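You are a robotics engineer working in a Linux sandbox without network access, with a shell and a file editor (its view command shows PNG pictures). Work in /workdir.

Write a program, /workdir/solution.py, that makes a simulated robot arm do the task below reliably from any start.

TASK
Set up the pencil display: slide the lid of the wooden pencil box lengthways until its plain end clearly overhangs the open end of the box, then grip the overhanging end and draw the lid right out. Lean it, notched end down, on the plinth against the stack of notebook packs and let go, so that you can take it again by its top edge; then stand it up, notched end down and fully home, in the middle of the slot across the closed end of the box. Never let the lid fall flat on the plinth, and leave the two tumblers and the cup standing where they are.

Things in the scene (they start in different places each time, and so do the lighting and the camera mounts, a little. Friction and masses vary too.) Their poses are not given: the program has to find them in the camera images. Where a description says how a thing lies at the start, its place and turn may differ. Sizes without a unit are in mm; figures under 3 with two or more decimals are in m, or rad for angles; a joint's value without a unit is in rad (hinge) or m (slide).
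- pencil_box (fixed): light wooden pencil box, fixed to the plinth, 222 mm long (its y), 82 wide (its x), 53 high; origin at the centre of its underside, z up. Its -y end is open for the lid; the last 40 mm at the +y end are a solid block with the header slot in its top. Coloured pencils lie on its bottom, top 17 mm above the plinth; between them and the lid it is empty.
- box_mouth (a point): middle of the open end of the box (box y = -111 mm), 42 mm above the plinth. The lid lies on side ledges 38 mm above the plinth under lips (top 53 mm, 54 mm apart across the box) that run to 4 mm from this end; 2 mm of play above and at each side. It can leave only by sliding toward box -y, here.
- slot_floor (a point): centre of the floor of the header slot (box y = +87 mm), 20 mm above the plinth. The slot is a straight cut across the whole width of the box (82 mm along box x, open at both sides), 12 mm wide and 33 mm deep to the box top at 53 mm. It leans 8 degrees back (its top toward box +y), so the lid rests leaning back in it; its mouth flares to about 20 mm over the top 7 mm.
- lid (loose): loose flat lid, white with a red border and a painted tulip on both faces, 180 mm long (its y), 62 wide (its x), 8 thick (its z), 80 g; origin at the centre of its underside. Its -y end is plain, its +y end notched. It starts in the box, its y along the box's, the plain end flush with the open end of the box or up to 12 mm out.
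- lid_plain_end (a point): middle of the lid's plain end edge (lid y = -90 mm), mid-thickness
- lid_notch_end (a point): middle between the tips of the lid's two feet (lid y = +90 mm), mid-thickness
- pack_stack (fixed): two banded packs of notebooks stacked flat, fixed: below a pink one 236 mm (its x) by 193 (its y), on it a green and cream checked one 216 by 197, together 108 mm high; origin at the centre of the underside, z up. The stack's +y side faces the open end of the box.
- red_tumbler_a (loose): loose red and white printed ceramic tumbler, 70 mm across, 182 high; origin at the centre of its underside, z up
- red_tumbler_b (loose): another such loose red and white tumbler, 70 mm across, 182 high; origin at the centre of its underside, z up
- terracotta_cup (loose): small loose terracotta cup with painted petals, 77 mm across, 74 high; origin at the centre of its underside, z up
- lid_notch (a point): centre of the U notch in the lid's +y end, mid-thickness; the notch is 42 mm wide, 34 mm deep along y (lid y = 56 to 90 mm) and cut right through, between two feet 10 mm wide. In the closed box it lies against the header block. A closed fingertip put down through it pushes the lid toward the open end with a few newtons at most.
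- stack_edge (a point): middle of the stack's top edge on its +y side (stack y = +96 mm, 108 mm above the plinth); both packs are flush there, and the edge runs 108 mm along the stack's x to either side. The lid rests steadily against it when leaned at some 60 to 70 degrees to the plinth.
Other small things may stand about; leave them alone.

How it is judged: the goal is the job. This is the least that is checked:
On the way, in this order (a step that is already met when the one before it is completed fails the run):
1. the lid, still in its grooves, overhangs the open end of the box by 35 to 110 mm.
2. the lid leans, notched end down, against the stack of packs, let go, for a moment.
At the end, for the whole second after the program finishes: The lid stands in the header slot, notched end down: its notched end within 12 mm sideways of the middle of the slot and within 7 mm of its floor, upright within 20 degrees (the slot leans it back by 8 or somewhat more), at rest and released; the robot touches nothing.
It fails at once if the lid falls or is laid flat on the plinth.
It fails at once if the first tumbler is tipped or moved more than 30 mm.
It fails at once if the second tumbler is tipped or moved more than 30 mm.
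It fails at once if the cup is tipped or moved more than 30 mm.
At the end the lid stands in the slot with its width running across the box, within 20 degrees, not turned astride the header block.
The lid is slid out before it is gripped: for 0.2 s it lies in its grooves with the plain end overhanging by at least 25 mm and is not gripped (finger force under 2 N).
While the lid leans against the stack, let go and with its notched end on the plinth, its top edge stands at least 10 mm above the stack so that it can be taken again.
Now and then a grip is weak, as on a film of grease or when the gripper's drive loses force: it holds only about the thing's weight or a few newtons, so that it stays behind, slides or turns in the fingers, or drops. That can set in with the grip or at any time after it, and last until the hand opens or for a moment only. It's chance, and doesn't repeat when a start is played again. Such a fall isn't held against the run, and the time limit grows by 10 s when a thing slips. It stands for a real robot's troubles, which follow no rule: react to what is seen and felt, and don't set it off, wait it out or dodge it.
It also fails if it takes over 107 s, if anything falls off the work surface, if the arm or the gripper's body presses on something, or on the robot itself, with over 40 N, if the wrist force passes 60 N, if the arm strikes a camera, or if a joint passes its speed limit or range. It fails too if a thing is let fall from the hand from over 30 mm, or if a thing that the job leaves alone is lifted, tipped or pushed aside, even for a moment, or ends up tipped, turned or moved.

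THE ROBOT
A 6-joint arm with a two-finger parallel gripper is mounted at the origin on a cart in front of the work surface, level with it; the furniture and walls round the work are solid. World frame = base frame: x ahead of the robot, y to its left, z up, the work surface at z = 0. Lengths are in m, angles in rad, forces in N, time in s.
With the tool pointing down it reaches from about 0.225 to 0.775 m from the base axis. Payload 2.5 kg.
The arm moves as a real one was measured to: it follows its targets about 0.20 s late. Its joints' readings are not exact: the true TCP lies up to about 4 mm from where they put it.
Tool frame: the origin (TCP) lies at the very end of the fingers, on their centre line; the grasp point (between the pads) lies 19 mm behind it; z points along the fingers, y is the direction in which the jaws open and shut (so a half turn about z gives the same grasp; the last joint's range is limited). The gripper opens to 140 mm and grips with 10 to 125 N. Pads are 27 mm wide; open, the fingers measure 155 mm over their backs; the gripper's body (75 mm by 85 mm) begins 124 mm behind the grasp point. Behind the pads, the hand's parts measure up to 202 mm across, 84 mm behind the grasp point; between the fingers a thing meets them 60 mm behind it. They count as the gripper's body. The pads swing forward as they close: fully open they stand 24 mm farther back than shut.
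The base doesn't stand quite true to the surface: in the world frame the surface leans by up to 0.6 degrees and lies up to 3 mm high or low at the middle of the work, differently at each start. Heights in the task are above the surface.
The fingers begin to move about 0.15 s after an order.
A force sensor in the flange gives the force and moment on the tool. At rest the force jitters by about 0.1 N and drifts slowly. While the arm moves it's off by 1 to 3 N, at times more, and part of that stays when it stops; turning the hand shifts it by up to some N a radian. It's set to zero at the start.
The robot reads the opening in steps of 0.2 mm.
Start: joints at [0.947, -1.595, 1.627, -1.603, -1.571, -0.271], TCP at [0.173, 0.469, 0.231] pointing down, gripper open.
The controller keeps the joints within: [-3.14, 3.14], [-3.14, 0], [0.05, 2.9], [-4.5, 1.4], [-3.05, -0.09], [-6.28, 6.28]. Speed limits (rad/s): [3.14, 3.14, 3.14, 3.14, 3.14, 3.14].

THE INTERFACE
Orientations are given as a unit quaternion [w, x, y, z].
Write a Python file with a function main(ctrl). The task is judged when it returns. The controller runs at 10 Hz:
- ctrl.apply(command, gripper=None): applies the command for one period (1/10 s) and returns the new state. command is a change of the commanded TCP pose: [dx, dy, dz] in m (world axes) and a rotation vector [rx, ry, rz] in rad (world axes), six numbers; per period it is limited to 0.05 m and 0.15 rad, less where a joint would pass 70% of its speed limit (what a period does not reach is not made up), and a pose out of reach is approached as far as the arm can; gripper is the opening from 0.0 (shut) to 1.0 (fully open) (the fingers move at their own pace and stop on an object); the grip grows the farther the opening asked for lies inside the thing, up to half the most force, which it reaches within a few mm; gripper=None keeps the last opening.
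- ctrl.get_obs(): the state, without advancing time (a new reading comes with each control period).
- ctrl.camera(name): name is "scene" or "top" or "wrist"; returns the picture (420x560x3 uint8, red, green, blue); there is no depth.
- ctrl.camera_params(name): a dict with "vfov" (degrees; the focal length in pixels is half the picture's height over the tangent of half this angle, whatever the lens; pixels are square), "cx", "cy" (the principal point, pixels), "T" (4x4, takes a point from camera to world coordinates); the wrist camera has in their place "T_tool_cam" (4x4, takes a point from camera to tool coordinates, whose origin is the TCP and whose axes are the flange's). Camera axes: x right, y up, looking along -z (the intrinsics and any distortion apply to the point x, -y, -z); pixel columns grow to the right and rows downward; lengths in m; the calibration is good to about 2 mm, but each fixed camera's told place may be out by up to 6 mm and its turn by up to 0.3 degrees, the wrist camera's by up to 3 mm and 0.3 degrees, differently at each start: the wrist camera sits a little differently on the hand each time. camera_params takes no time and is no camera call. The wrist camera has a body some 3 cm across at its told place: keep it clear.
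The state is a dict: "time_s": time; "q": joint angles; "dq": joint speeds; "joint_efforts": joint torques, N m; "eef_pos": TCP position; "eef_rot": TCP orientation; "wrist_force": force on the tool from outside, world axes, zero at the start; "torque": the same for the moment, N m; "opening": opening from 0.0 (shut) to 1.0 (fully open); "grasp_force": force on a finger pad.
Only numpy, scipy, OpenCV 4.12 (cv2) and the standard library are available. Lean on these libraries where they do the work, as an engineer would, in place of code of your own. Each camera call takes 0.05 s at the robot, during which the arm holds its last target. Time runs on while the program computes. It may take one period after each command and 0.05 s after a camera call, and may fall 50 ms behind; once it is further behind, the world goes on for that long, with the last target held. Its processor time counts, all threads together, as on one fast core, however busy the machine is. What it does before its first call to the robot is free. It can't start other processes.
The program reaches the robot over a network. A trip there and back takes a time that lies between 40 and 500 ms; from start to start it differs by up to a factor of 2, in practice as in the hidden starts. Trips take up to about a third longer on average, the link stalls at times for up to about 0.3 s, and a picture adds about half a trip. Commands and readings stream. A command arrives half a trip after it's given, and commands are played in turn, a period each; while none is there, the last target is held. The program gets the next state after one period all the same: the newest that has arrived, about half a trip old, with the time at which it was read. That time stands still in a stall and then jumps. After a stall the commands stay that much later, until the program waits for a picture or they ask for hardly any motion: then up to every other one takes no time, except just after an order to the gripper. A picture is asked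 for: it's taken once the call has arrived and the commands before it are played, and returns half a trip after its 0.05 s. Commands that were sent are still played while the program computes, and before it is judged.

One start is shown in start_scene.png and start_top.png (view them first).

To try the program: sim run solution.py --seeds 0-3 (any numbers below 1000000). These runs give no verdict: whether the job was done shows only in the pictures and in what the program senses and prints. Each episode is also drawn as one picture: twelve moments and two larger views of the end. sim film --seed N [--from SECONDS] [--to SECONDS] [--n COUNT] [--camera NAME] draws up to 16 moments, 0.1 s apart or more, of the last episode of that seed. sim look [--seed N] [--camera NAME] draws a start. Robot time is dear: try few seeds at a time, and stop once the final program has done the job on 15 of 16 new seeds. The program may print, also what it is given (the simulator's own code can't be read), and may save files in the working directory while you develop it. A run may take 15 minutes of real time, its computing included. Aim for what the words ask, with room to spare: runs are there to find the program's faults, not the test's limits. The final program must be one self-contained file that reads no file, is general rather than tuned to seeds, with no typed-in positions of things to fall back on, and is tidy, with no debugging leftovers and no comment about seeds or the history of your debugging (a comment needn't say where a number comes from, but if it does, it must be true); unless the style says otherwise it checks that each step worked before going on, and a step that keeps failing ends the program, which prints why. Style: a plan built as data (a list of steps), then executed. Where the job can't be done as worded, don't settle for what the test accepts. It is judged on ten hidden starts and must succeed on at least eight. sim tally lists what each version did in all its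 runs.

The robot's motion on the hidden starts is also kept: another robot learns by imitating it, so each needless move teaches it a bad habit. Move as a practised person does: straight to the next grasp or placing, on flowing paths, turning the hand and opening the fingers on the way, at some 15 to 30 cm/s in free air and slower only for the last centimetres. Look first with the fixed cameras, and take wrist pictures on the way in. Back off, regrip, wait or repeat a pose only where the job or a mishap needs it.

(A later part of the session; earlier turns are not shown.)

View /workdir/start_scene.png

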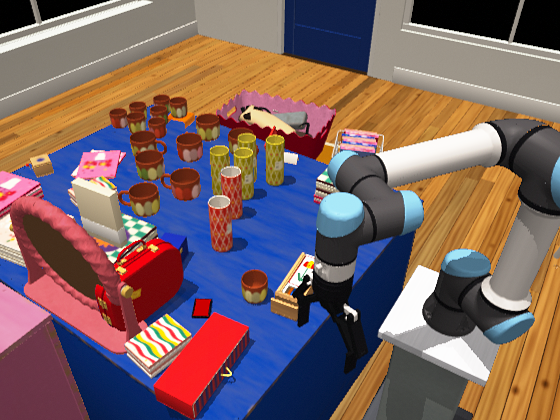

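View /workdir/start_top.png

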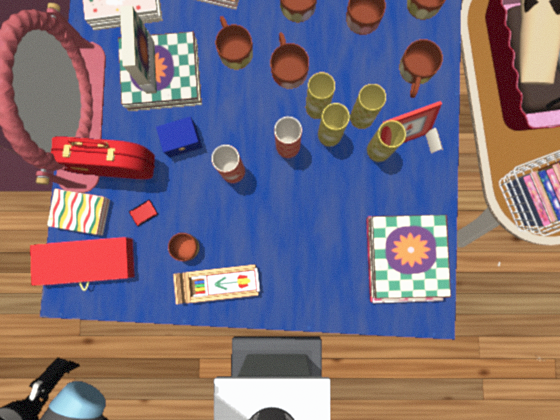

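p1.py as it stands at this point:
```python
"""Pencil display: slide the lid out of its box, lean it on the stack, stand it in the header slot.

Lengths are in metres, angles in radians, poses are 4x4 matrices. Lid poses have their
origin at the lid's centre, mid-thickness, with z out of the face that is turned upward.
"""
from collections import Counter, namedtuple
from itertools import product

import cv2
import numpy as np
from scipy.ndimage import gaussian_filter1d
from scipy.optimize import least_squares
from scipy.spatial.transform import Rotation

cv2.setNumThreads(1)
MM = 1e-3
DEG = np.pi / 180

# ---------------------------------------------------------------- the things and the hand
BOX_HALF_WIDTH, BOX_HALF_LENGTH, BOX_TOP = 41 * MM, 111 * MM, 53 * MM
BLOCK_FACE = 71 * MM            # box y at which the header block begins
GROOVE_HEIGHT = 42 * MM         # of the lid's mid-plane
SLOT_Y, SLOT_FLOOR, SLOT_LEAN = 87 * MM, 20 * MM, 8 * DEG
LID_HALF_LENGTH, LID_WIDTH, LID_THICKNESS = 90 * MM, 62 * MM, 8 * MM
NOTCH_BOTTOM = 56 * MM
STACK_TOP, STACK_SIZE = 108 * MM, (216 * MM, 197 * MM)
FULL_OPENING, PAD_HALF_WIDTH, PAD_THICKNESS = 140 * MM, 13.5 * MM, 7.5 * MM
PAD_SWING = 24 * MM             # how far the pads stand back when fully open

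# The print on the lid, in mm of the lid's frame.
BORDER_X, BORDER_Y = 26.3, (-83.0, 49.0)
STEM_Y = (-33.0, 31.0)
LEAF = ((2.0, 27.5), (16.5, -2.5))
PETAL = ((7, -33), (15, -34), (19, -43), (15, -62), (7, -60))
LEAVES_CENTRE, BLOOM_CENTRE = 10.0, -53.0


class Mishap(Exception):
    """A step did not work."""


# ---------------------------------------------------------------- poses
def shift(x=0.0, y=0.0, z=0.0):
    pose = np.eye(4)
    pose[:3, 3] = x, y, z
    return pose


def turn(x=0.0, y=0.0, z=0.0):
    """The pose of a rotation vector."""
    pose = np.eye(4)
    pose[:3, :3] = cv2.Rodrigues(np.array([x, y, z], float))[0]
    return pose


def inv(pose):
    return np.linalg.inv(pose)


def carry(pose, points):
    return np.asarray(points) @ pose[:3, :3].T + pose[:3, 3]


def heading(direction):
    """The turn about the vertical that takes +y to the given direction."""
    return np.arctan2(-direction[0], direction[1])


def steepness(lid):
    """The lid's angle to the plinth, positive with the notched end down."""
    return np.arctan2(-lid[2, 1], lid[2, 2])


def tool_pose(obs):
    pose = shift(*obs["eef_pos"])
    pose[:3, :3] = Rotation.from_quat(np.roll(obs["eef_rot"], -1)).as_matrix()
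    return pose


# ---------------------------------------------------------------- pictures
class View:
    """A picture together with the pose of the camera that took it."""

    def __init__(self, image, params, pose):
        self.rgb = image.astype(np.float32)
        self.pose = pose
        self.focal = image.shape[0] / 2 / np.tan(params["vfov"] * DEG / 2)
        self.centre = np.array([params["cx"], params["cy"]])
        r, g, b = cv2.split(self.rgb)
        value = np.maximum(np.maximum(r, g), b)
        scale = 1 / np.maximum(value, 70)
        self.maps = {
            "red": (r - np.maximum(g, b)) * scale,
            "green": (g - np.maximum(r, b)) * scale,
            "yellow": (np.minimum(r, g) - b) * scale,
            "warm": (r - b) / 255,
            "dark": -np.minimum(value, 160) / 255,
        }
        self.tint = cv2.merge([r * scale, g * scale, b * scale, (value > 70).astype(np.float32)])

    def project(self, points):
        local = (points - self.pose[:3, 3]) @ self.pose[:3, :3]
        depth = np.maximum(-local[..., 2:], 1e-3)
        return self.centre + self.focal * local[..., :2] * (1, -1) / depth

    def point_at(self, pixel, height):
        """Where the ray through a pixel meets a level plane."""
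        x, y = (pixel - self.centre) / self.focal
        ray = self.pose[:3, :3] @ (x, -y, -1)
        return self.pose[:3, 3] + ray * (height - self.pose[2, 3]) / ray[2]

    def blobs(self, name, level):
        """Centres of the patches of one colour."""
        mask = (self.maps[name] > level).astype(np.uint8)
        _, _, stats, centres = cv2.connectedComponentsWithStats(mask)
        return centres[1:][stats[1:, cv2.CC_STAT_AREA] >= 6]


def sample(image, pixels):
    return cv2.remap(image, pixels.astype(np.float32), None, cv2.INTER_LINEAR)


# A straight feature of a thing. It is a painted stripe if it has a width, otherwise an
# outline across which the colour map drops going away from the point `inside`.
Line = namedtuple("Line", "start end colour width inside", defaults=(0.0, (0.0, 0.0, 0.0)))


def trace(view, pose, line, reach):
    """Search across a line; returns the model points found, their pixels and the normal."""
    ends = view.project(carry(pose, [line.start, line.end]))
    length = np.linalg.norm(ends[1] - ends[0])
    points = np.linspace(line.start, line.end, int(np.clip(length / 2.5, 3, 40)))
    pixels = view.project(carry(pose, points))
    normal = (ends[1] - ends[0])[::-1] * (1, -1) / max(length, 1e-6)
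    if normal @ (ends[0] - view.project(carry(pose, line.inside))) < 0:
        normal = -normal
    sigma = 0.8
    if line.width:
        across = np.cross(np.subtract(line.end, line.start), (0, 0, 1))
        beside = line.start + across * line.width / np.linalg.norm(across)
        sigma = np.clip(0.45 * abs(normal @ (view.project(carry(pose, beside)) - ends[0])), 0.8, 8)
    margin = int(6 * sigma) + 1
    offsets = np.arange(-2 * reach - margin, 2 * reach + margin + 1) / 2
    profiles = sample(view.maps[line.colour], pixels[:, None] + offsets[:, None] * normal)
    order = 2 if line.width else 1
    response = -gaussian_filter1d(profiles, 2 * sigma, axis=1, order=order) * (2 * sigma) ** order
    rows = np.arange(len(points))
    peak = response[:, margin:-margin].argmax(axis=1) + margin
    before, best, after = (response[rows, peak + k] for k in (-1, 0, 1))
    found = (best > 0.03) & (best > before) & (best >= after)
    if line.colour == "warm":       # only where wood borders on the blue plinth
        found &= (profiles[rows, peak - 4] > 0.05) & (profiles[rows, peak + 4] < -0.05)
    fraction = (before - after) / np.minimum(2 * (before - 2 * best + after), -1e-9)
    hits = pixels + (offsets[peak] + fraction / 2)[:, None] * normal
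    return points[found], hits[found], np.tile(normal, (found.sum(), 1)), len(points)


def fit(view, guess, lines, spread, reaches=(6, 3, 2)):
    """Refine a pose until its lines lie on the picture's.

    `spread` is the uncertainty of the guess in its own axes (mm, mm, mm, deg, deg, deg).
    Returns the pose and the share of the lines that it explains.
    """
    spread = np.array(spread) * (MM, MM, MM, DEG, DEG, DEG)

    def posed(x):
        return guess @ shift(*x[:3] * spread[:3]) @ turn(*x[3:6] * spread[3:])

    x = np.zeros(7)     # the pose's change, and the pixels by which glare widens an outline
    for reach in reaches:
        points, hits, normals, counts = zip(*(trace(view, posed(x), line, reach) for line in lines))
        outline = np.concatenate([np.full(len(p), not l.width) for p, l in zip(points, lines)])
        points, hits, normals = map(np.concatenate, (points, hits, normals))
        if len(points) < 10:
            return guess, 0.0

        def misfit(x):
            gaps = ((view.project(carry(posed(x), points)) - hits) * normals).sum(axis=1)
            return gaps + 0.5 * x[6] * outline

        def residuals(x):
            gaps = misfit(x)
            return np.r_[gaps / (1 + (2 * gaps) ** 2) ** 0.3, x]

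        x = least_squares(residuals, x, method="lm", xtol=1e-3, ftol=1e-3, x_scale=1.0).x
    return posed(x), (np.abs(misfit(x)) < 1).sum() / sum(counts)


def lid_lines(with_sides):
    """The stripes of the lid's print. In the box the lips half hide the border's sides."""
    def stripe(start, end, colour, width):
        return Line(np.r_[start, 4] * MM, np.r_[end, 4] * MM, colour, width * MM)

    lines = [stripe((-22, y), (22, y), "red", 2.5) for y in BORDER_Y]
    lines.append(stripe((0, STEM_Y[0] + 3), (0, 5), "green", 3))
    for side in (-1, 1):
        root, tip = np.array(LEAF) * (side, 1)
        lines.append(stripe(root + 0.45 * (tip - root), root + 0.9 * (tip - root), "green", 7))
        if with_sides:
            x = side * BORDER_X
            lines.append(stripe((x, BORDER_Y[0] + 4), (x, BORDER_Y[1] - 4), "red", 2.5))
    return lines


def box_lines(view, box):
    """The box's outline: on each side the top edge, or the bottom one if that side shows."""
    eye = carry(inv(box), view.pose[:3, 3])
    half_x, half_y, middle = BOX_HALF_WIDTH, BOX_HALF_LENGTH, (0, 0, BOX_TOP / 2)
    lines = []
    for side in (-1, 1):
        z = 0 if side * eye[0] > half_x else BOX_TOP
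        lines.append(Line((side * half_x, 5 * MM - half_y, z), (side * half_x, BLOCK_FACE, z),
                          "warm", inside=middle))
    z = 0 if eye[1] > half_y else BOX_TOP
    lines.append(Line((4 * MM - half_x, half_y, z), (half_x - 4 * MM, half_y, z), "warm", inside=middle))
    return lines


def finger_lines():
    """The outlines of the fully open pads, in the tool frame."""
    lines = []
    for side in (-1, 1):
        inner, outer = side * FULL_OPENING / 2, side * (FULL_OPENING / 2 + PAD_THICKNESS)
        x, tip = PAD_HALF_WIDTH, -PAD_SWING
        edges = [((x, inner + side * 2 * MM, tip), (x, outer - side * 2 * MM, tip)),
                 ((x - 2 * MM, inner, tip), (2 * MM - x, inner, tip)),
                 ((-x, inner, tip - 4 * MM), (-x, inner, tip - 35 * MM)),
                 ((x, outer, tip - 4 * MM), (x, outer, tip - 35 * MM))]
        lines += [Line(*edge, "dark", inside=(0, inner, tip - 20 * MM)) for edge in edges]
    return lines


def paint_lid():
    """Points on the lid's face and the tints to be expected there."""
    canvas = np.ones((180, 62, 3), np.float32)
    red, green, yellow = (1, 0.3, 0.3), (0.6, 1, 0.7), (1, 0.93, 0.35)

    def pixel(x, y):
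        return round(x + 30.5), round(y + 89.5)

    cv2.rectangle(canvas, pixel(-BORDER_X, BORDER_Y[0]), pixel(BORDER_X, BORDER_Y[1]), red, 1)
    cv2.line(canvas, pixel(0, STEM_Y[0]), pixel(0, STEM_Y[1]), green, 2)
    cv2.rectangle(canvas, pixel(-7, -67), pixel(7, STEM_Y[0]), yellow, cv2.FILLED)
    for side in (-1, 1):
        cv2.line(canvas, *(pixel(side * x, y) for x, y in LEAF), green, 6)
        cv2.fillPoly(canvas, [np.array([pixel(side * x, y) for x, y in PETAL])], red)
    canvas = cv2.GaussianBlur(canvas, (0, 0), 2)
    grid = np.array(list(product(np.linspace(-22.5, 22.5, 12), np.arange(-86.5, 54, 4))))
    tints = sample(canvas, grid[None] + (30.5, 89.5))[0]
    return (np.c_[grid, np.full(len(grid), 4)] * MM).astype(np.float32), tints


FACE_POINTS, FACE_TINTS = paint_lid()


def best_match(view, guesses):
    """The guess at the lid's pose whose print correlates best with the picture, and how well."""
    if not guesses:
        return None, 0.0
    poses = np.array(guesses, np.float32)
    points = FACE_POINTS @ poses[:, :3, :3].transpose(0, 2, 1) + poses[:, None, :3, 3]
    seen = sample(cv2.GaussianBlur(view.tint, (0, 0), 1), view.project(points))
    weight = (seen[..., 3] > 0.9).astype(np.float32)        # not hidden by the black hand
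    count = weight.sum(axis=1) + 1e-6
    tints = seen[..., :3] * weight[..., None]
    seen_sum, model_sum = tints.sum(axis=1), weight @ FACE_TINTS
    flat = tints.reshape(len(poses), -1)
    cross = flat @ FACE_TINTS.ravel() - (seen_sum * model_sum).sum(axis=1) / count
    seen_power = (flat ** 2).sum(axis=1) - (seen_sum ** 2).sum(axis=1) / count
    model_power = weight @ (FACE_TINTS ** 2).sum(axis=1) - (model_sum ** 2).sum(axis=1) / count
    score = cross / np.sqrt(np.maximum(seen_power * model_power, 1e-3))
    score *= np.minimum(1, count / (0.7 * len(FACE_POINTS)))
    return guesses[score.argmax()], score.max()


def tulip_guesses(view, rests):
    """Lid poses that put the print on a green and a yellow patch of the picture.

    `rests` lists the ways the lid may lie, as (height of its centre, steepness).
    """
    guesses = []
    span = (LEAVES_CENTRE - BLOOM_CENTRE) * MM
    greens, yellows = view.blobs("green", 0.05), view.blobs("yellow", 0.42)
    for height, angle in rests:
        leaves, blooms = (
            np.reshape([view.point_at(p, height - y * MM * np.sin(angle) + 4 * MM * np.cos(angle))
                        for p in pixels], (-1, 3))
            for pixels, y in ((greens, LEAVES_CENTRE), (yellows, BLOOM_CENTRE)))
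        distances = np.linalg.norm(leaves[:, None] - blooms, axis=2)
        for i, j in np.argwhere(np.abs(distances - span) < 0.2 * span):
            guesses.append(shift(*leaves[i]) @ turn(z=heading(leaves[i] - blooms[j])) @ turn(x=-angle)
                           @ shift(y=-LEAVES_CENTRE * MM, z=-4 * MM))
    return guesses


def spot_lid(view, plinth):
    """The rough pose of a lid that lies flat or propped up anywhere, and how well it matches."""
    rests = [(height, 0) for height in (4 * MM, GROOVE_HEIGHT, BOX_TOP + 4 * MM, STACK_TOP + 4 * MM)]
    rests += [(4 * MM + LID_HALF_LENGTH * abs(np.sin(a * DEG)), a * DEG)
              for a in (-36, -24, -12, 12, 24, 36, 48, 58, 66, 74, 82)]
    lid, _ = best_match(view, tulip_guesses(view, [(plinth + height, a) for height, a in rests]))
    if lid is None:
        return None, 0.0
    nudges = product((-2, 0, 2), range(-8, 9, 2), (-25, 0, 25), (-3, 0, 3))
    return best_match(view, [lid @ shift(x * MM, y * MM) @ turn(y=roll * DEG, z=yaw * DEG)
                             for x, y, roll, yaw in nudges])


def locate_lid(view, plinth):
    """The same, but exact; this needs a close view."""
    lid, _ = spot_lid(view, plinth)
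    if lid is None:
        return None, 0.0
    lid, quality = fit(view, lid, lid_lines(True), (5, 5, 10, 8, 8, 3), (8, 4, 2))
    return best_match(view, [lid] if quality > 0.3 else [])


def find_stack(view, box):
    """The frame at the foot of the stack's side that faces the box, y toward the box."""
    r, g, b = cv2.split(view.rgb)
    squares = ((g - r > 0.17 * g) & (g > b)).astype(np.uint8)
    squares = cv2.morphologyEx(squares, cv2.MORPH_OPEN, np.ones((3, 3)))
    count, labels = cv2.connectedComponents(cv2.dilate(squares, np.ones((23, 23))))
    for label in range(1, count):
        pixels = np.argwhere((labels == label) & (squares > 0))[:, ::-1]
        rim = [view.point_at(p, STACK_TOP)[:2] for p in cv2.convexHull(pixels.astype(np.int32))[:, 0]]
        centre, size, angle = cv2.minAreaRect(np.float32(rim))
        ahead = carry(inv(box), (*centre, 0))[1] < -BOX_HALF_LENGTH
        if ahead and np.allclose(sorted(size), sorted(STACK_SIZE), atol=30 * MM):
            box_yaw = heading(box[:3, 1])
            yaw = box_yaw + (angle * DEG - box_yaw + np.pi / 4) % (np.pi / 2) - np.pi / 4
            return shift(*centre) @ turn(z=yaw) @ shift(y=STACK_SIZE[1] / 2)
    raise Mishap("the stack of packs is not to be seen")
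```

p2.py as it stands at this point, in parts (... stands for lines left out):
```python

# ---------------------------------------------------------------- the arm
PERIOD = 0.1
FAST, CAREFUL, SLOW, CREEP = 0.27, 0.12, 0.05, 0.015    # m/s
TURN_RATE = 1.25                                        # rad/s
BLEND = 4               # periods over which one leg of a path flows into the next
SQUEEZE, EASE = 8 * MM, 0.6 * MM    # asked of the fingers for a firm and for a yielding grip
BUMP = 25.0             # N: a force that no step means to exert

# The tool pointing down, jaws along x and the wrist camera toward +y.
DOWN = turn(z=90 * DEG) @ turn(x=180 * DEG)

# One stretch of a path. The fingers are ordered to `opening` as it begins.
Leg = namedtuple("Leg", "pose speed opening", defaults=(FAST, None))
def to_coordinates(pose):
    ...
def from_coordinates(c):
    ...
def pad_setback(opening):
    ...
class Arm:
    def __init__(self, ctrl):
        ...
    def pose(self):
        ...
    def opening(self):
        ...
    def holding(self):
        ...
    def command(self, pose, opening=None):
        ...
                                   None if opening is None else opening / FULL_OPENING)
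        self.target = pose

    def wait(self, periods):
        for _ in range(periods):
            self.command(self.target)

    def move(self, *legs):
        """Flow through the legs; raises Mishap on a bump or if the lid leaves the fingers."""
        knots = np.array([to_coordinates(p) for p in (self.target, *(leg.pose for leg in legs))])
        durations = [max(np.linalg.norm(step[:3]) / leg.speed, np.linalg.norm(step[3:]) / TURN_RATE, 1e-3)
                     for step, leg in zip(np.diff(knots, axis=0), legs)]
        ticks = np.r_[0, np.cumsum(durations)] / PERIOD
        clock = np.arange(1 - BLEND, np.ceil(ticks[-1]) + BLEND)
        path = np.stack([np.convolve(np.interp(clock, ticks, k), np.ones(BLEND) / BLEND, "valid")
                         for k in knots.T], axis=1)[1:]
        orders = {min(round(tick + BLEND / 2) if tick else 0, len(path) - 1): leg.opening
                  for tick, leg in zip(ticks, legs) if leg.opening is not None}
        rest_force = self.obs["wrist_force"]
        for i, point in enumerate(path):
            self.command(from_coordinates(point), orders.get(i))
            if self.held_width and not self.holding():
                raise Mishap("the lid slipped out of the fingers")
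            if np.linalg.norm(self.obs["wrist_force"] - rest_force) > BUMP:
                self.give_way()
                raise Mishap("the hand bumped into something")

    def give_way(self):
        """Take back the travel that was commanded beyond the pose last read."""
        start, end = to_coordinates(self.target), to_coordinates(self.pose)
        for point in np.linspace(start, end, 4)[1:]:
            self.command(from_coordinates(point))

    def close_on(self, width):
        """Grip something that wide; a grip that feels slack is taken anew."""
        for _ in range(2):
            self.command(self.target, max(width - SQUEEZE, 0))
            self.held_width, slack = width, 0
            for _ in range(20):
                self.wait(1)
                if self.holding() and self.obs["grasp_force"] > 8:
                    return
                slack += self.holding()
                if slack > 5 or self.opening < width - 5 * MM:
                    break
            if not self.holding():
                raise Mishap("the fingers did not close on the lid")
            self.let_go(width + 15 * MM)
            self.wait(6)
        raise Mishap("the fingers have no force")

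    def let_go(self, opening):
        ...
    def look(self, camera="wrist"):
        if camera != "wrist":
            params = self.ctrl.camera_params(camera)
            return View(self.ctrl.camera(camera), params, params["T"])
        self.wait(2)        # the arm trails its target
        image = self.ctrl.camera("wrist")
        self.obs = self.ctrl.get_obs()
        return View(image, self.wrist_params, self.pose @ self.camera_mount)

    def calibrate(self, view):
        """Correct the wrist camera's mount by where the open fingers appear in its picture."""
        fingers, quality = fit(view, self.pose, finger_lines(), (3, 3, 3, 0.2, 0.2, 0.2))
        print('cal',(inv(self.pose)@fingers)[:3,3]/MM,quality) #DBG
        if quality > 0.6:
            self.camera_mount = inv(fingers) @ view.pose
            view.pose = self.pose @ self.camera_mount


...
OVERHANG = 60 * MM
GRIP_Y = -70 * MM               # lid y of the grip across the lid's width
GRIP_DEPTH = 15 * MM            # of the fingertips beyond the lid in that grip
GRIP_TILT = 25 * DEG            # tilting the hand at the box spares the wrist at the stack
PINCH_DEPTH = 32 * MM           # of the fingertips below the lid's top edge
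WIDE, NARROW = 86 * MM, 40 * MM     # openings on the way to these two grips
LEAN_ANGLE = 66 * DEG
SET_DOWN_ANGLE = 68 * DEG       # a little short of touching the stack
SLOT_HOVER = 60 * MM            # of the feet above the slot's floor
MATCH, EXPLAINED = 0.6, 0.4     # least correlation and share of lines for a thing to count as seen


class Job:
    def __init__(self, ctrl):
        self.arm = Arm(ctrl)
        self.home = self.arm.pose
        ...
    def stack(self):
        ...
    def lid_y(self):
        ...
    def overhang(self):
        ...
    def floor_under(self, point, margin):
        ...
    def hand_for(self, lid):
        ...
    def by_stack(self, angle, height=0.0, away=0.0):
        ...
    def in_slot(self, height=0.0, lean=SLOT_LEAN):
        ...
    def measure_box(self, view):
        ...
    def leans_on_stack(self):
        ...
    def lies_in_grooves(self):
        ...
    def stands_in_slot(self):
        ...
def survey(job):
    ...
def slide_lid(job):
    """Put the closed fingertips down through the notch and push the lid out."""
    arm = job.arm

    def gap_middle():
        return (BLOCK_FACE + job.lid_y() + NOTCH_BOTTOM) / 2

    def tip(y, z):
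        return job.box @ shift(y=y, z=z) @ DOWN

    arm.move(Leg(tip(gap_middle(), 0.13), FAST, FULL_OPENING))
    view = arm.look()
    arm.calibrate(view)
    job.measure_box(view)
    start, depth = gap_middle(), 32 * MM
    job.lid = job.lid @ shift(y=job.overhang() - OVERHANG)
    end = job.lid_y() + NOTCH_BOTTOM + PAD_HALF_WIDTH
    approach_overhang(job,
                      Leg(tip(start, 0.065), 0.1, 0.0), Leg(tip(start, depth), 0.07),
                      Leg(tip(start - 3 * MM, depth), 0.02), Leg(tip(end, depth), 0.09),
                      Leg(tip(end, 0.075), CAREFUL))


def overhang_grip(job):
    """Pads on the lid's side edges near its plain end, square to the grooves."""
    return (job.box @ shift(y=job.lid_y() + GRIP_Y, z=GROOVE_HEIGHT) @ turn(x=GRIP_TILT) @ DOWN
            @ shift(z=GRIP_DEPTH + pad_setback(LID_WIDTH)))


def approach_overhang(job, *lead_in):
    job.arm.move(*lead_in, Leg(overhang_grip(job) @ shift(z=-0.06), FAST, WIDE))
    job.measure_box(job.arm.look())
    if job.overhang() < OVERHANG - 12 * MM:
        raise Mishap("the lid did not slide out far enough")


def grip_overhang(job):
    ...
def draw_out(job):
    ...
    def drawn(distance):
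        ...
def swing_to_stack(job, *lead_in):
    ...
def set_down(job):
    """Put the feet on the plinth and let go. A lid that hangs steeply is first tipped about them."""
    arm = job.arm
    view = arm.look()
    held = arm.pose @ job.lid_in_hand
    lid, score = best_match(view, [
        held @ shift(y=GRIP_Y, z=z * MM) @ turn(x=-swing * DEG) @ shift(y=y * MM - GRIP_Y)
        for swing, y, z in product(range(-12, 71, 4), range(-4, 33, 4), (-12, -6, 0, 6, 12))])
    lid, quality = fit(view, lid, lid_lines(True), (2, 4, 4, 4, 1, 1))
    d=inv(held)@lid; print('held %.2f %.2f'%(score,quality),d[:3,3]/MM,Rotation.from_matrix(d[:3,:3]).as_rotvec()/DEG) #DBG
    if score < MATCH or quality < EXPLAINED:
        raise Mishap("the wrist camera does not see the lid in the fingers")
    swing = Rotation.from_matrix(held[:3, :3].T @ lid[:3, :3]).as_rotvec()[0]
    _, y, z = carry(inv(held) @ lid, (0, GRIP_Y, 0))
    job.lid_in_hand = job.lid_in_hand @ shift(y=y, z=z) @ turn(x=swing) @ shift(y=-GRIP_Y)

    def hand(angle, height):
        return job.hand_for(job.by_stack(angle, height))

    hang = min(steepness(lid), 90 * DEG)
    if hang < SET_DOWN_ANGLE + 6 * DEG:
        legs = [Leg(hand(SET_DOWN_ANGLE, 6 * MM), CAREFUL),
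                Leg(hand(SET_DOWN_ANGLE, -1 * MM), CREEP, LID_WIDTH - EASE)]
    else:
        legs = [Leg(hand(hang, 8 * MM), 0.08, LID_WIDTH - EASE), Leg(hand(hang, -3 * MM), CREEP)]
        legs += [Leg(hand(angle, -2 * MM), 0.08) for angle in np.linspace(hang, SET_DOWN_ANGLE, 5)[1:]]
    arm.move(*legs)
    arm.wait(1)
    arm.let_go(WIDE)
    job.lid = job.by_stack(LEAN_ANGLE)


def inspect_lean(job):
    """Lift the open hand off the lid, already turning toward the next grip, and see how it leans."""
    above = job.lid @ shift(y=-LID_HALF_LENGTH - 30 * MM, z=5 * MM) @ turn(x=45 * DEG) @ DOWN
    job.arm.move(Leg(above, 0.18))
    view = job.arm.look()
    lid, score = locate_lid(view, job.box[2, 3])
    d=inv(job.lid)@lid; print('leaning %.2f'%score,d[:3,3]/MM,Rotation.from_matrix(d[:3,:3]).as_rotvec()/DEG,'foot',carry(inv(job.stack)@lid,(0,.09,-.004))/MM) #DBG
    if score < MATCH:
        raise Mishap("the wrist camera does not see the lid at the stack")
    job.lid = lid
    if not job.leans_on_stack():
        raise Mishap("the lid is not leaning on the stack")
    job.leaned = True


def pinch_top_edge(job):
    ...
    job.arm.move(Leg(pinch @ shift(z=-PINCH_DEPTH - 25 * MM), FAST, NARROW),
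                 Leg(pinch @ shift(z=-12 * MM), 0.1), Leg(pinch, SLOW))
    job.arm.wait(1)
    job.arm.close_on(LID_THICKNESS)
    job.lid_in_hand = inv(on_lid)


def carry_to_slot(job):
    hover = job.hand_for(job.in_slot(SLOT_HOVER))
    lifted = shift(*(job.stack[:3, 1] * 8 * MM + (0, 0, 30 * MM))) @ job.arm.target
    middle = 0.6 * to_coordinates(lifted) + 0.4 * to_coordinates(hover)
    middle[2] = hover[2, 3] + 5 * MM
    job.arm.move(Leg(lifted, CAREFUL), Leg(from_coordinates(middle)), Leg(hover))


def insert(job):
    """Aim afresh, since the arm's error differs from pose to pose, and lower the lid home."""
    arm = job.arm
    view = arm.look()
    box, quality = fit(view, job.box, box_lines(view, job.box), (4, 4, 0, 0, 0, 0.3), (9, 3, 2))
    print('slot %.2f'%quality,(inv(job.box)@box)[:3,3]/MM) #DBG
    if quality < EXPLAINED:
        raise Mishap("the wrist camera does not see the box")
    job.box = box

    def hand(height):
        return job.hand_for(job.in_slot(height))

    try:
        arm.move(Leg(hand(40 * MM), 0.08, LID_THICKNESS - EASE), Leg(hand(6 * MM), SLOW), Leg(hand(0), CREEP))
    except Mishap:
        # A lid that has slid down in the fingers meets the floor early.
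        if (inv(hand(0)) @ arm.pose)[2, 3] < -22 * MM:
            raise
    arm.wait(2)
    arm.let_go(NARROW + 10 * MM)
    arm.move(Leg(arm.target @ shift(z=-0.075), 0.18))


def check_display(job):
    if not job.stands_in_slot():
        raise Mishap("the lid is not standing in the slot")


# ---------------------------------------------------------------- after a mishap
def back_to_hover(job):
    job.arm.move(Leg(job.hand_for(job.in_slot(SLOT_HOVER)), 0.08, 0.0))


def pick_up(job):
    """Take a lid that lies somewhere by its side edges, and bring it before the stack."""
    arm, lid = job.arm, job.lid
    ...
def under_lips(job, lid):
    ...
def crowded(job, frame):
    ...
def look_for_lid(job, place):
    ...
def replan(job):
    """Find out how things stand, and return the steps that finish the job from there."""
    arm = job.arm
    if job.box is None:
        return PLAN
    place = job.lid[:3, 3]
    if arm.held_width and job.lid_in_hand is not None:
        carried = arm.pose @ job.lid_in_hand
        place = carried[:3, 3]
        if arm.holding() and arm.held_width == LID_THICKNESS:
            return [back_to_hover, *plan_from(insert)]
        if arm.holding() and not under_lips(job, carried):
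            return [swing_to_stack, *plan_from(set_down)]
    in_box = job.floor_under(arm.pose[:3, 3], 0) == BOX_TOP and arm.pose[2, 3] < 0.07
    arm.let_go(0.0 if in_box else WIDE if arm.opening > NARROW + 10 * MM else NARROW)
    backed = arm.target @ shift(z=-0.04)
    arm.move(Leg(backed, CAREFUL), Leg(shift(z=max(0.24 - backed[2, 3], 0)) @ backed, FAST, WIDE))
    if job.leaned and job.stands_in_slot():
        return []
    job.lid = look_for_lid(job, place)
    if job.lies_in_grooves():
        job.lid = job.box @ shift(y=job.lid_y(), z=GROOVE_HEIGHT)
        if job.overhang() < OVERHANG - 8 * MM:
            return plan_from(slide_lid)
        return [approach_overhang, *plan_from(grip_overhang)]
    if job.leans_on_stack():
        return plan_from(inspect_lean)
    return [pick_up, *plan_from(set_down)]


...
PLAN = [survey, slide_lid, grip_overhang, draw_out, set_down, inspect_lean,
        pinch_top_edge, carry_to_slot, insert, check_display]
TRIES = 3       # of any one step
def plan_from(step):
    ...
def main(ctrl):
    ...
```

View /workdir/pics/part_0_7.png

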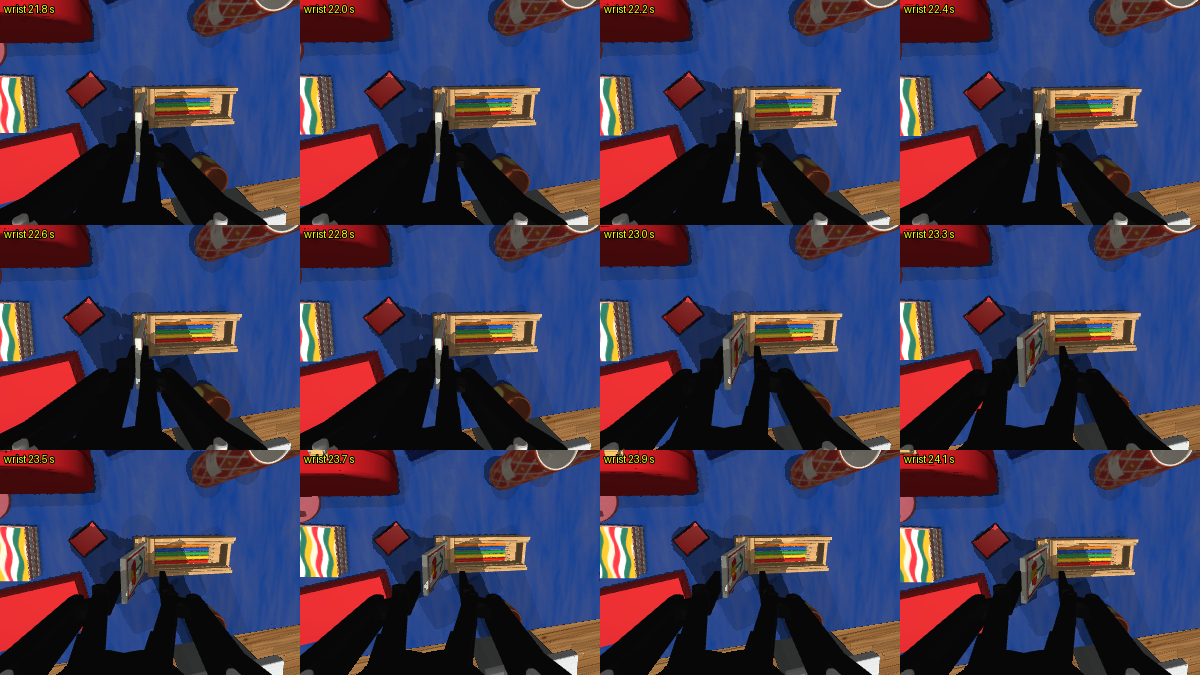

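```bash
cd /workdir; python3 - <<'E'
s=open('p1.py').read()
s=s.replace("BORDER_X, BORDER_Y = 26.3","BORDER_X, BORDER_Y = 26.4")
s=s.replace('''    greens, yellows = view.blobs("green", 0.05), view.blobs("yellow", 0.42)
''','''    greens = view.blobs("green", 0.05)
    yellows = np.r_[view.blobs("yellow", 0.3), view.blobs("yellow", 0.42)]     # in shade and in glare
''')
s=s.replace('''def spot_lid(view, plinth):
    """The rough pose of a lid that lies flat or propped up anywhere, and how well it matches."""''','''def spot_lid(view, plinth, expected=()):
    """The rough pose of a lid that lies flat or propped up anywhere, and how well it matches."""''')
s=s.replace("    lid, _ = best_match(view, tulip_guesses(view, [(plinth + height, a) for height, a in rests]))\n","    guesses = tulip_guesses(view, [(plinth + height, a) for height, a in rests])\n    lid, _ = best_match(view, [*expected, *guesses])\n")
s=s.replace("def locate_lid(view, plinth):","def locate_lid(view, plinth, expected=()):").replace("lid, _ = spot_lid(view, plinth)","lid, _ = spot_lid(view, plinth, expected)")
open('p1.py','w').write(s)

s=open('p2.py').read()
def rep(a,b):
    global s
    assert s.count(a)==1,a
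    s=s.replace(a,b)
rep('''    def move(self, *legs):
        """Flow through the legs; raises Mishap on a bump or if the lid leaves the fingers."""
''','''    def move(self, *legs, feel=False):
        """Flow through the legs; raises Mishap on a bump or if the lid leaves the fingers.

        With `feel`, stops at the first touch from below and returns the pose at which it came.
        """
''')
a=s.index("        rest_force = self.obs"); b=s.index("    def close_on")
s=s[:a]+'''        free_force = self.obs["wrist_force"]
        limit = max(BUMP, np.linalg.norm(free_force) + TOUCH)
        for i, point in enumerate(path):
            self.command(from_coordinates(point), orders.get(i))
            if self.held_width and not self.holding():
                raise Mishap("the lid slipped out of the fingers")
            if feel and self.obs["wrist_force"][2] - free_force[2] > TOUCH:
                return self.give_way()
            if np.linalg.norm(self.obs["wrist_force"]) > limit:
                self.give_way()
                raise Mishap("the hand bumped into something")
        return None

    def give_way(self):
        """Take back the travel that was commanded beyond the pose last read."""
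        start, end = to_coordinates(self.target), to_coordinates(self.pose)
        periods = max(np.linalg.norm((end - start)[:3]) / 0.03, np.linalg.norm((end - start)[3:]) / 0.12)
        for point in np.linspace(start, end, int(periods) + 2)[1:]:
            self.command(from_coordinates(point))
        return self.target

'''+s[b:]
rep("BUMP = 25.0             # N: a force that no step means to exert","TOUCH, BUMP = 5.0, 28.0     # N: a force that is felt for sure, and one that no step means to exert")
rep('''        self.wait(2)        # the arm trails its target
        image = self.ctrl.camera("wrist")
        self.obs = self.ctrl.get_obs()
''','''        # The picture counts only if the reading that goes with it shows that the arm has arrived.
        self.wait(2)
        for _ in range(3):
            image = self.ctrl.camera("wrist")
            self.obs = self.ctrl.get_obs()
            lag = to_coordinates(self.target) - to_coordinates(self.pose)
            if np.linalg.norm(lag[:3]) < 1.5 * MM and np.linalg.norm(lag[3:]) < 0.5 * DEG:
                break
            print('retake',lag*1e3) #DBG
            self.wait(1)
''')
rep('''    lid, score = locate_lid(view, job.box[2, 3])
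    d=inv(job.lid)@lid; print(''','''    lid, score = locate_lid(view, job.box[2, 3], [job.by_stack(angle * DEG, 0, away * MM) for angle, away
                                                  in product(range(58, 80, 3), range(-15, 16, 5))])
    if lid is not None: d=inv(job.lid)@lid; print(''')
rep("Leg(hand(SET_DOWN_ANGLE, 6 * MM), CAREFUL),\n                Leg(hand(SET_DOWN_ANGLE, -1 * MM), CREEP","Leg(hand(SET_DOWN_ANGLE, 8 * MM), CAREFUL),\n                Leg(hand(SET_DOWN_ANGLE, 0), CREEP")
a=s.index("    try:\n        arm.move(Leg(hand(40"); b=s.index("    arm.wait(2)\n    arm.let_go(NARROW + 10")
s=s[:a]+'''    for h in (42,22): #DBG
        arm.move(Leg(hand(h*MM),.05,LID_THICKNESS - EASE)); v=arm.look(); b,q=fit(v, job.box, box_lines(v, job.box), (4, 4, 0, 0, 0, 0.3), (9, 3, 2)); print(h,q,(inv(job.box)@b)[:3,3]/MM,arm.obs['wrist_force']) #DBG
    touch = arm.move(Leg(hand(10 * MM), SLOW), Leg(hand(4 * MM), CREEP), feel=True)
    # A lid that has slid down in the fingers meets the floor early, but not as early as the flare.
    if touch is not None and (inv(touch) @ hand(0))[2, 3] > 20 * MM:
        raise Mishap("the lid caught on the mouth of the slot")
'''+s[b:]
rep("    job.arm.move(Leg(job.hand_for(job.in_slot(SLOT_HOVER)), 0.08, 0.0))","    job.arm.move(Leg(job.hand_for(job.in_slot(SLOT_HOVER)), 0.08))")
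open('p2.py','w').write(s)
E
cat p1.py p2.py wrap.py > dev.py; sim run dev.py --seeds 6,2,9
```

```text
seed 6: ran (26.85 s, 0.28 s of it while the program computed)
  peaks (forces smoothed over 0.04 s; joint_speed as a share of its limit): {'wrist_N': 4.85, 'joint_speed': 0.38}
  printed:
    retake [ 1.83 -1.3  -0.3   0.03 -0.18  1.42]
    cal [-1.45  0.5  -1.25] 1.0
    box 0.89 1.00 1.00 dbox [0.38 1.28 2.72] 0.07 lid [  0.99 -27.44] z [2.72]
    box 0.88 1.00 0.64 dbox [-0.46  0.01  0.99] -0.05 lid [  1.4  -81.25] z [2.72 4.7 ]
    held 0.92 1.00 [0.68 1.65 1.41] [-0.94  0.14 -0.4 ]
    leaning 0.88 [ 1.95 -2.01  3.45] [-0.07  0.14  0.07] foot [ 2.64 50.31  3.2 ]
    slot 1.00 [-0.25  2.83  0.  ]
    42 1.0 [ 0.25 -1.17  0.  ] [ 3.24 -5.62 -0.38]
    22 1.0 [ 0.18 -1.44  0.  ] [ 2.91 -5.33 -0.54]
    stands 0.88 0.84 [ 6.52 -2.58  0.  ] 1.2667270702032297e-16 100.0
    The lid stands in the slot.
    key 3627
seed 2: ran (28.73 s, 0.38 s of it while the program computed)
  peaks (forces smoothed over 0.04 s; joint_speed as a share of its limit): {'wrist_N': 31.75, 'joint_speed': 0.39}
  printed:
    cal [-3.31  0.23  1.43] 0.9875
    box 0.89 1.00 1.00 dbox [-1.58 -3.62 -0.93] 0.33 lid [  0.18 -27.06] z [-0.93]
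    retake [-0.39 -1.99  0.22  6.69 -1.81  0.55]
    box 0.88 1.00 0.67 dbox [-2.24  0.    2.03] -0.11 lid [  0.32 -80.15] z [-0.93  3.13]
    held 0.94 1.00 [ 0.16 -0.53  2.17] [-0.79 -0.1   0.03]
    leaning 0.90 [ 0.47 -0.64  3.33] [ 0.53 -0.18 -0.24] foot [25.21 51.63  2.24]
    slot 1.00 [-0.92  4.71  0.  ]
    42 0.9705882352941176 [ 0.33 -3.05  0.  ] [-2.09 -1.02 -0.09]
    retake [-1.05 -0.19 -3.12 -1.33  6.07  0.25]
    retake [-1.09 -0.2  -3.12 -1.47  6.26  0.29]
    retake [-1.03 -0.23 -3.08 -1.41  6.14  0.21]
    22 0.9514563106796117 [ 0.02 -3.39  0.  ] [-3.25  0.08 26.34]
    stands 0.96 0.73 [-8.29 10.6   0.  ] -1.9999999999999996 106.0
    The lid stands in the slot.
    key 5796
seed 9: ran (26.58 s, 0.37 s of it while the program computed)
  peaks (forces smoothed over 0.04 s; joint_speed as a share of its limit): {'wrist_N': 5.87, 'joint_speed': 0.37}
  printed:
    cal [-0.99  0.96  0.23] 1.0
    box 0.89 1.00 1.00 dbox [-5.   -1.06 -1.4 ] 0.42 lid [  0.43 -24.25] z [-1.4]
    box 0.89 1.00 0.64 dbox [-1.39  0.02  1.8 ] -0.20 lid [  1.1  -81.35] z [-1.4  2.2]
    held 0.92 0.99 [0.48 1.83 1.4 ] [-0.94 -0.06 -0.26]
    leaning 0.87 [ 1.72 -3.04  2.74] [ 1.34 -0.11  0.16] foot [-18.99  51.31   4.69]
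    slot 1.00 [0.73 2.16 0.  ]
    42 1.0 [ 0.16 -1.13  0.  ] [-3.21 -2.38 -0.88]
    22 1.0 [ 0.08 -1.28  0.  ] [-2.76 -2.47 -0.68]
    stands 0.87 0.83 [-6.92  4.58  0.  ] 2.000000000000002 106.0
    The lid stands in the slot.
    key 5713
seed 2 drawn, picture: /workdir/pics/film_14_2.png
seed 6 drawn, picture: /workdir/pics/film_14_6.png
seed 9 drawn, picture: /workdir/pics/film_14_9.png
3 run
```

```bash
cd /workdir; python3 - <<'E'
s=open('p2.py').read()
def rep(a,b):
    global s
    assert s.count(a)==1,a
    s=s.replace(a,b)
rep('''        return View(image, self.wrist_params, self.pose @ self.camera_mount)
''','''        # The reading may be a little older than the picture.
        pose = from_coordinates(to_coordinates(self.pose) + lag / 2)
        return View(image, self.wrist_params, pose @ self.camera_mount)
''')
rep('''        fingers, quality = fit(view, self.pose, finger_lines(), (3, 3, 3, 0.2, 0.2, 0.2))
        print('cal',(inv(self.pose)@fingers)[:3,3]/MM,quality) #DBG''','''        tool = view.pose @ inv(self.camera_mount)
        fingers, quality = fit(view, tool, finger_lines(), (3, 3, 3, 0.2, 0.2, 0.2))
        print('cal',(inv(tool)@fingers)[:3,3]/MM,quality) #DBG''')
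rep("            view.pose = self.pose @ self.camera_mount","            view.pose = tool @ self.camera_mount")
rep('''    arm.move(Leg(tip(gap_middle(), 0.13), FAST, FULL_OPENING))
''','''    # Look from short of the notch: the joints' play would spoil a correction that turns back.
    arm.move(Leg(shift(x=-10 * MM, y=12 * MM) @ tip(gap_middle(), 0.15), FAST, FULL_OPENING))
''')
rep('''    approach_overhang(job,
                      Leg(tip(start, 0.065), 0.1, 0.0), Leg(tip(start, depth), 0.07),''','''    arm.move(Leg(tip(start,.075),.11,0.0),Leg(tip(start,.05),.07)); v=arm.look(); b,q=fit(v, job.box, box_lines(v, job.box), (4, 4, 0, 0, 0, 0.3), (9, 3, 2)); print('notch',q,(inv(job.box)@b)[:3,3]/MM) #DBG
    approach_overhang(job,
                      #Leg(tip(start, 0.075), 0.11, 0.0), 
                      Leg(tip(start, depth), 0.07),''')
rep("SLOT_HOVER = 60 * MM            # of the feet above the slot's floor\n","")
a=s.index("def carry_to_slot"); b=s.index("def insert")
s=s[:a]+'''def down_to_slot(job):
    """Legs that end just above the slot and heading into it, with the joints' play taken up."""
    over = job.hand_for(job.in_slot(80 * MM) @ shift(z=8 * MM))
    return Leg(over), Leg(job.hand_for(job.in_slot(46 * MM)), SLOW)


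def carry_to_slot(job):
    over, down = down_to_slot(job)
    lifted = shift(*(job.stack[:3, 1] * 8 * MM + (0, 0, 30 * MM))) @ job.arm.target
    middle = 0.5 * to_coordinates(lifted) + 0.5 * to_coordinates(over.pose)
    middle[2] = over.pose[2, 3] - 5 * MM
    job.arm.move(Leg(lifted, CAREFUL), Leg(from_coordinates(middle)), over,
                 down._replace(opening=LID_THICKNESS - EASE))


'''+s[b:]
rep("for h in (42,22): #DBG","for h in (32,): #DBG")
rep('''def back_to_hover(job):
    job.arm.move(Leg(job.hand_for(job.in_slot(SLOT_HOVER)), 0.08))''','''def back_out(job):
    job.arm.move(Leg(job.hand_for(job.in_slot(50 * MM)), 0.08), *down_to_slot(job))''')
rep("[back_to_hover,","[back_out,")
open('p2.py','w').write(s)
E
cat p1.py p2.py wrap.py > dev.py; sim run dev.py --seeds 2,7,10,11 | grep -v -e held -e 'cal '
```

```text
seed 2: ran (28.52 s, 0.54 s of it while the program computed)
  peaks (forces smoothed over 0.04 s; joint_speed as a share of its limit): {'wrist_N': 11.46, 'joint_speed': 0.39}
  printed:
    box 0.92 1.00 1.00 dbox [-0.54 -4.21 -2.21] 0.31 lid [  0.21 -26.98] z [-2.21]
    notch 0.4700854700854701 [-2.78  1.33  0.  ]
    box 0.84 1.00 0.65 dbox [-3.48  0.    3.54] -0.07 lid [  0.17 -83.21] z [-2.21  4.88]
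    leaning 0.90 [ 0.12 -0.64  3.65] [ 0.49  0.17 -0.38] foot [25.06 51.87  2.35]
    slot 1.00 [-0.23  1.9   0.  ]
    32 1.0 [-0.08  0.19  0.  ] [-2.18 -0.77 -0.16]
    stands 0.98 0.73 [-8.46 14.27  0.  ] 3.714612883010907e-16 106.0
    The lid stands in the slot.
    key 5796
seed 7: ran (28.24 s, 0.54 s of it while the program computed)
  peaks (forces smoothed over 0.04 s; joint_speed as a share of its limit): {'wrist_N': 13.57, 'joint_speed': 0.39}
  printed:
    retake [ 2.36 -1.53 -0.47  0.08 -0.15  1.97]
    box 0.93 1.00 1.00 dbox [0.69 0.08 0.51] 0.17 lid [ -0.48 -25.26] z [0.51]
    notch 0.5299145299145299 [-0.69 -0.08  0.  ]
    box 0.89 1.00 0.64 dbox [-0.72 -0.    1.91] -0.14 lid [ -0.02 -81.83] z [0.51 4.32]
    leaning 0.88 [ 0.06 -0.54  1.3 ] [ 2.2  -0.29 -0.29] foot [-18.61  52.24   2.35]
    slot 1.00 [-0.34  1.18  0.  ]
    32 1.0 [0.01 0.17 0.  ] [-0.86 -3.54 -0.29]
    stands 0.93 0.80 [-9.71  4.37  0.  ] -9.952367112936076e-16 106.0
    The lid stands in the slot.
    key 6051
seed 10: ran (29.63 s, 0.54 s of it while the program computed)
  peaks (forces smoothed over 0.04 s; joint_speed as a share of its limit): {'wrist_N': 5.56, 'joint_speed': 0.39}
  printed:
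    box 0.92 1.00 1.00 dbox [ 2.76 -2.55  0.85] 0.34 lid [ -0.13 -32.96] z [0.85]
    notch 0.5470085470085471 [-1.82  0.26  0.  ]
    retake [-0.3  -1.92  0.2   6.26 -1.47  0.53]
    box 0.88 1.00 0.67 dbox [-1.87 -0.    1.54] -0.03 lid [ -0.03 -80.18] z [0.85 3.93]
    retake [-0.09 -0.87  0.72 -8.86  0.31 -0.14]
    leaning 0.89 [ 0.78 -2.12  2.78] [1.42 0.37 0.19] foot [-9.55 51.83  3.91]
    slot 1.00 [0.11 2.07 0.  ]
    32 0.9902912621359223 [-0.04  0.24  0.  ] [ 2.32  1.66 -1.3 ]
    stands 0.95 0.76 [-3.06  2.45  0.  ] 1.9999999999998908 106.0
    The lid stands in the slot.
    key 7406
seed 11: ran (27.79 s, 0.37 s of it while the program computed)
  peaks (forces smoothed over 0.04 s; joint_speed as a share of its limit): {'wrist_N': 5.51, 'joint_speed': 0.39}
  printed:
    box 0.89 1.00 1.00 dbox [11.28  3.77 -2.97] 0.33 lid [ -0.7  -23.63] z [-2.97]
    notch 0.5384615384615384 [-2.1   0.62  0.  ]
    box 0.87 1.00 0.67 dbox [-2.05 -0.05  1.2 ] -0.23 lid [ -1.25 -81.04] z [-2.97 -0.57]
    leaning 0.89 [ 0.15 -2.14  1.27] [ 1.54 -0.29 -0.51] foot [17.34 50.62  3.39]
    slot 1.00 [-0.34  0.75  0.  ]
    32 1.0 [-0.03  0.18  0.  ] [-2.09  3.57 -0.64]
    stands 0.96 0.70 [-6.69 -0.56  0.  ] 2.0000000000001137 106.0
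    The lid stands in the slot.
    key 9239
seed 2 drawn, picture: /workdir/pics/film_18_2.png
seed 7 drawn, picture: /workdir/pics/film_18_7.png
seed 10 drawn, picture: /workdir/pics/film_18_10.png
seed 11 drawn, picture: /workdir/pics/film_18_11.png
4 run
```

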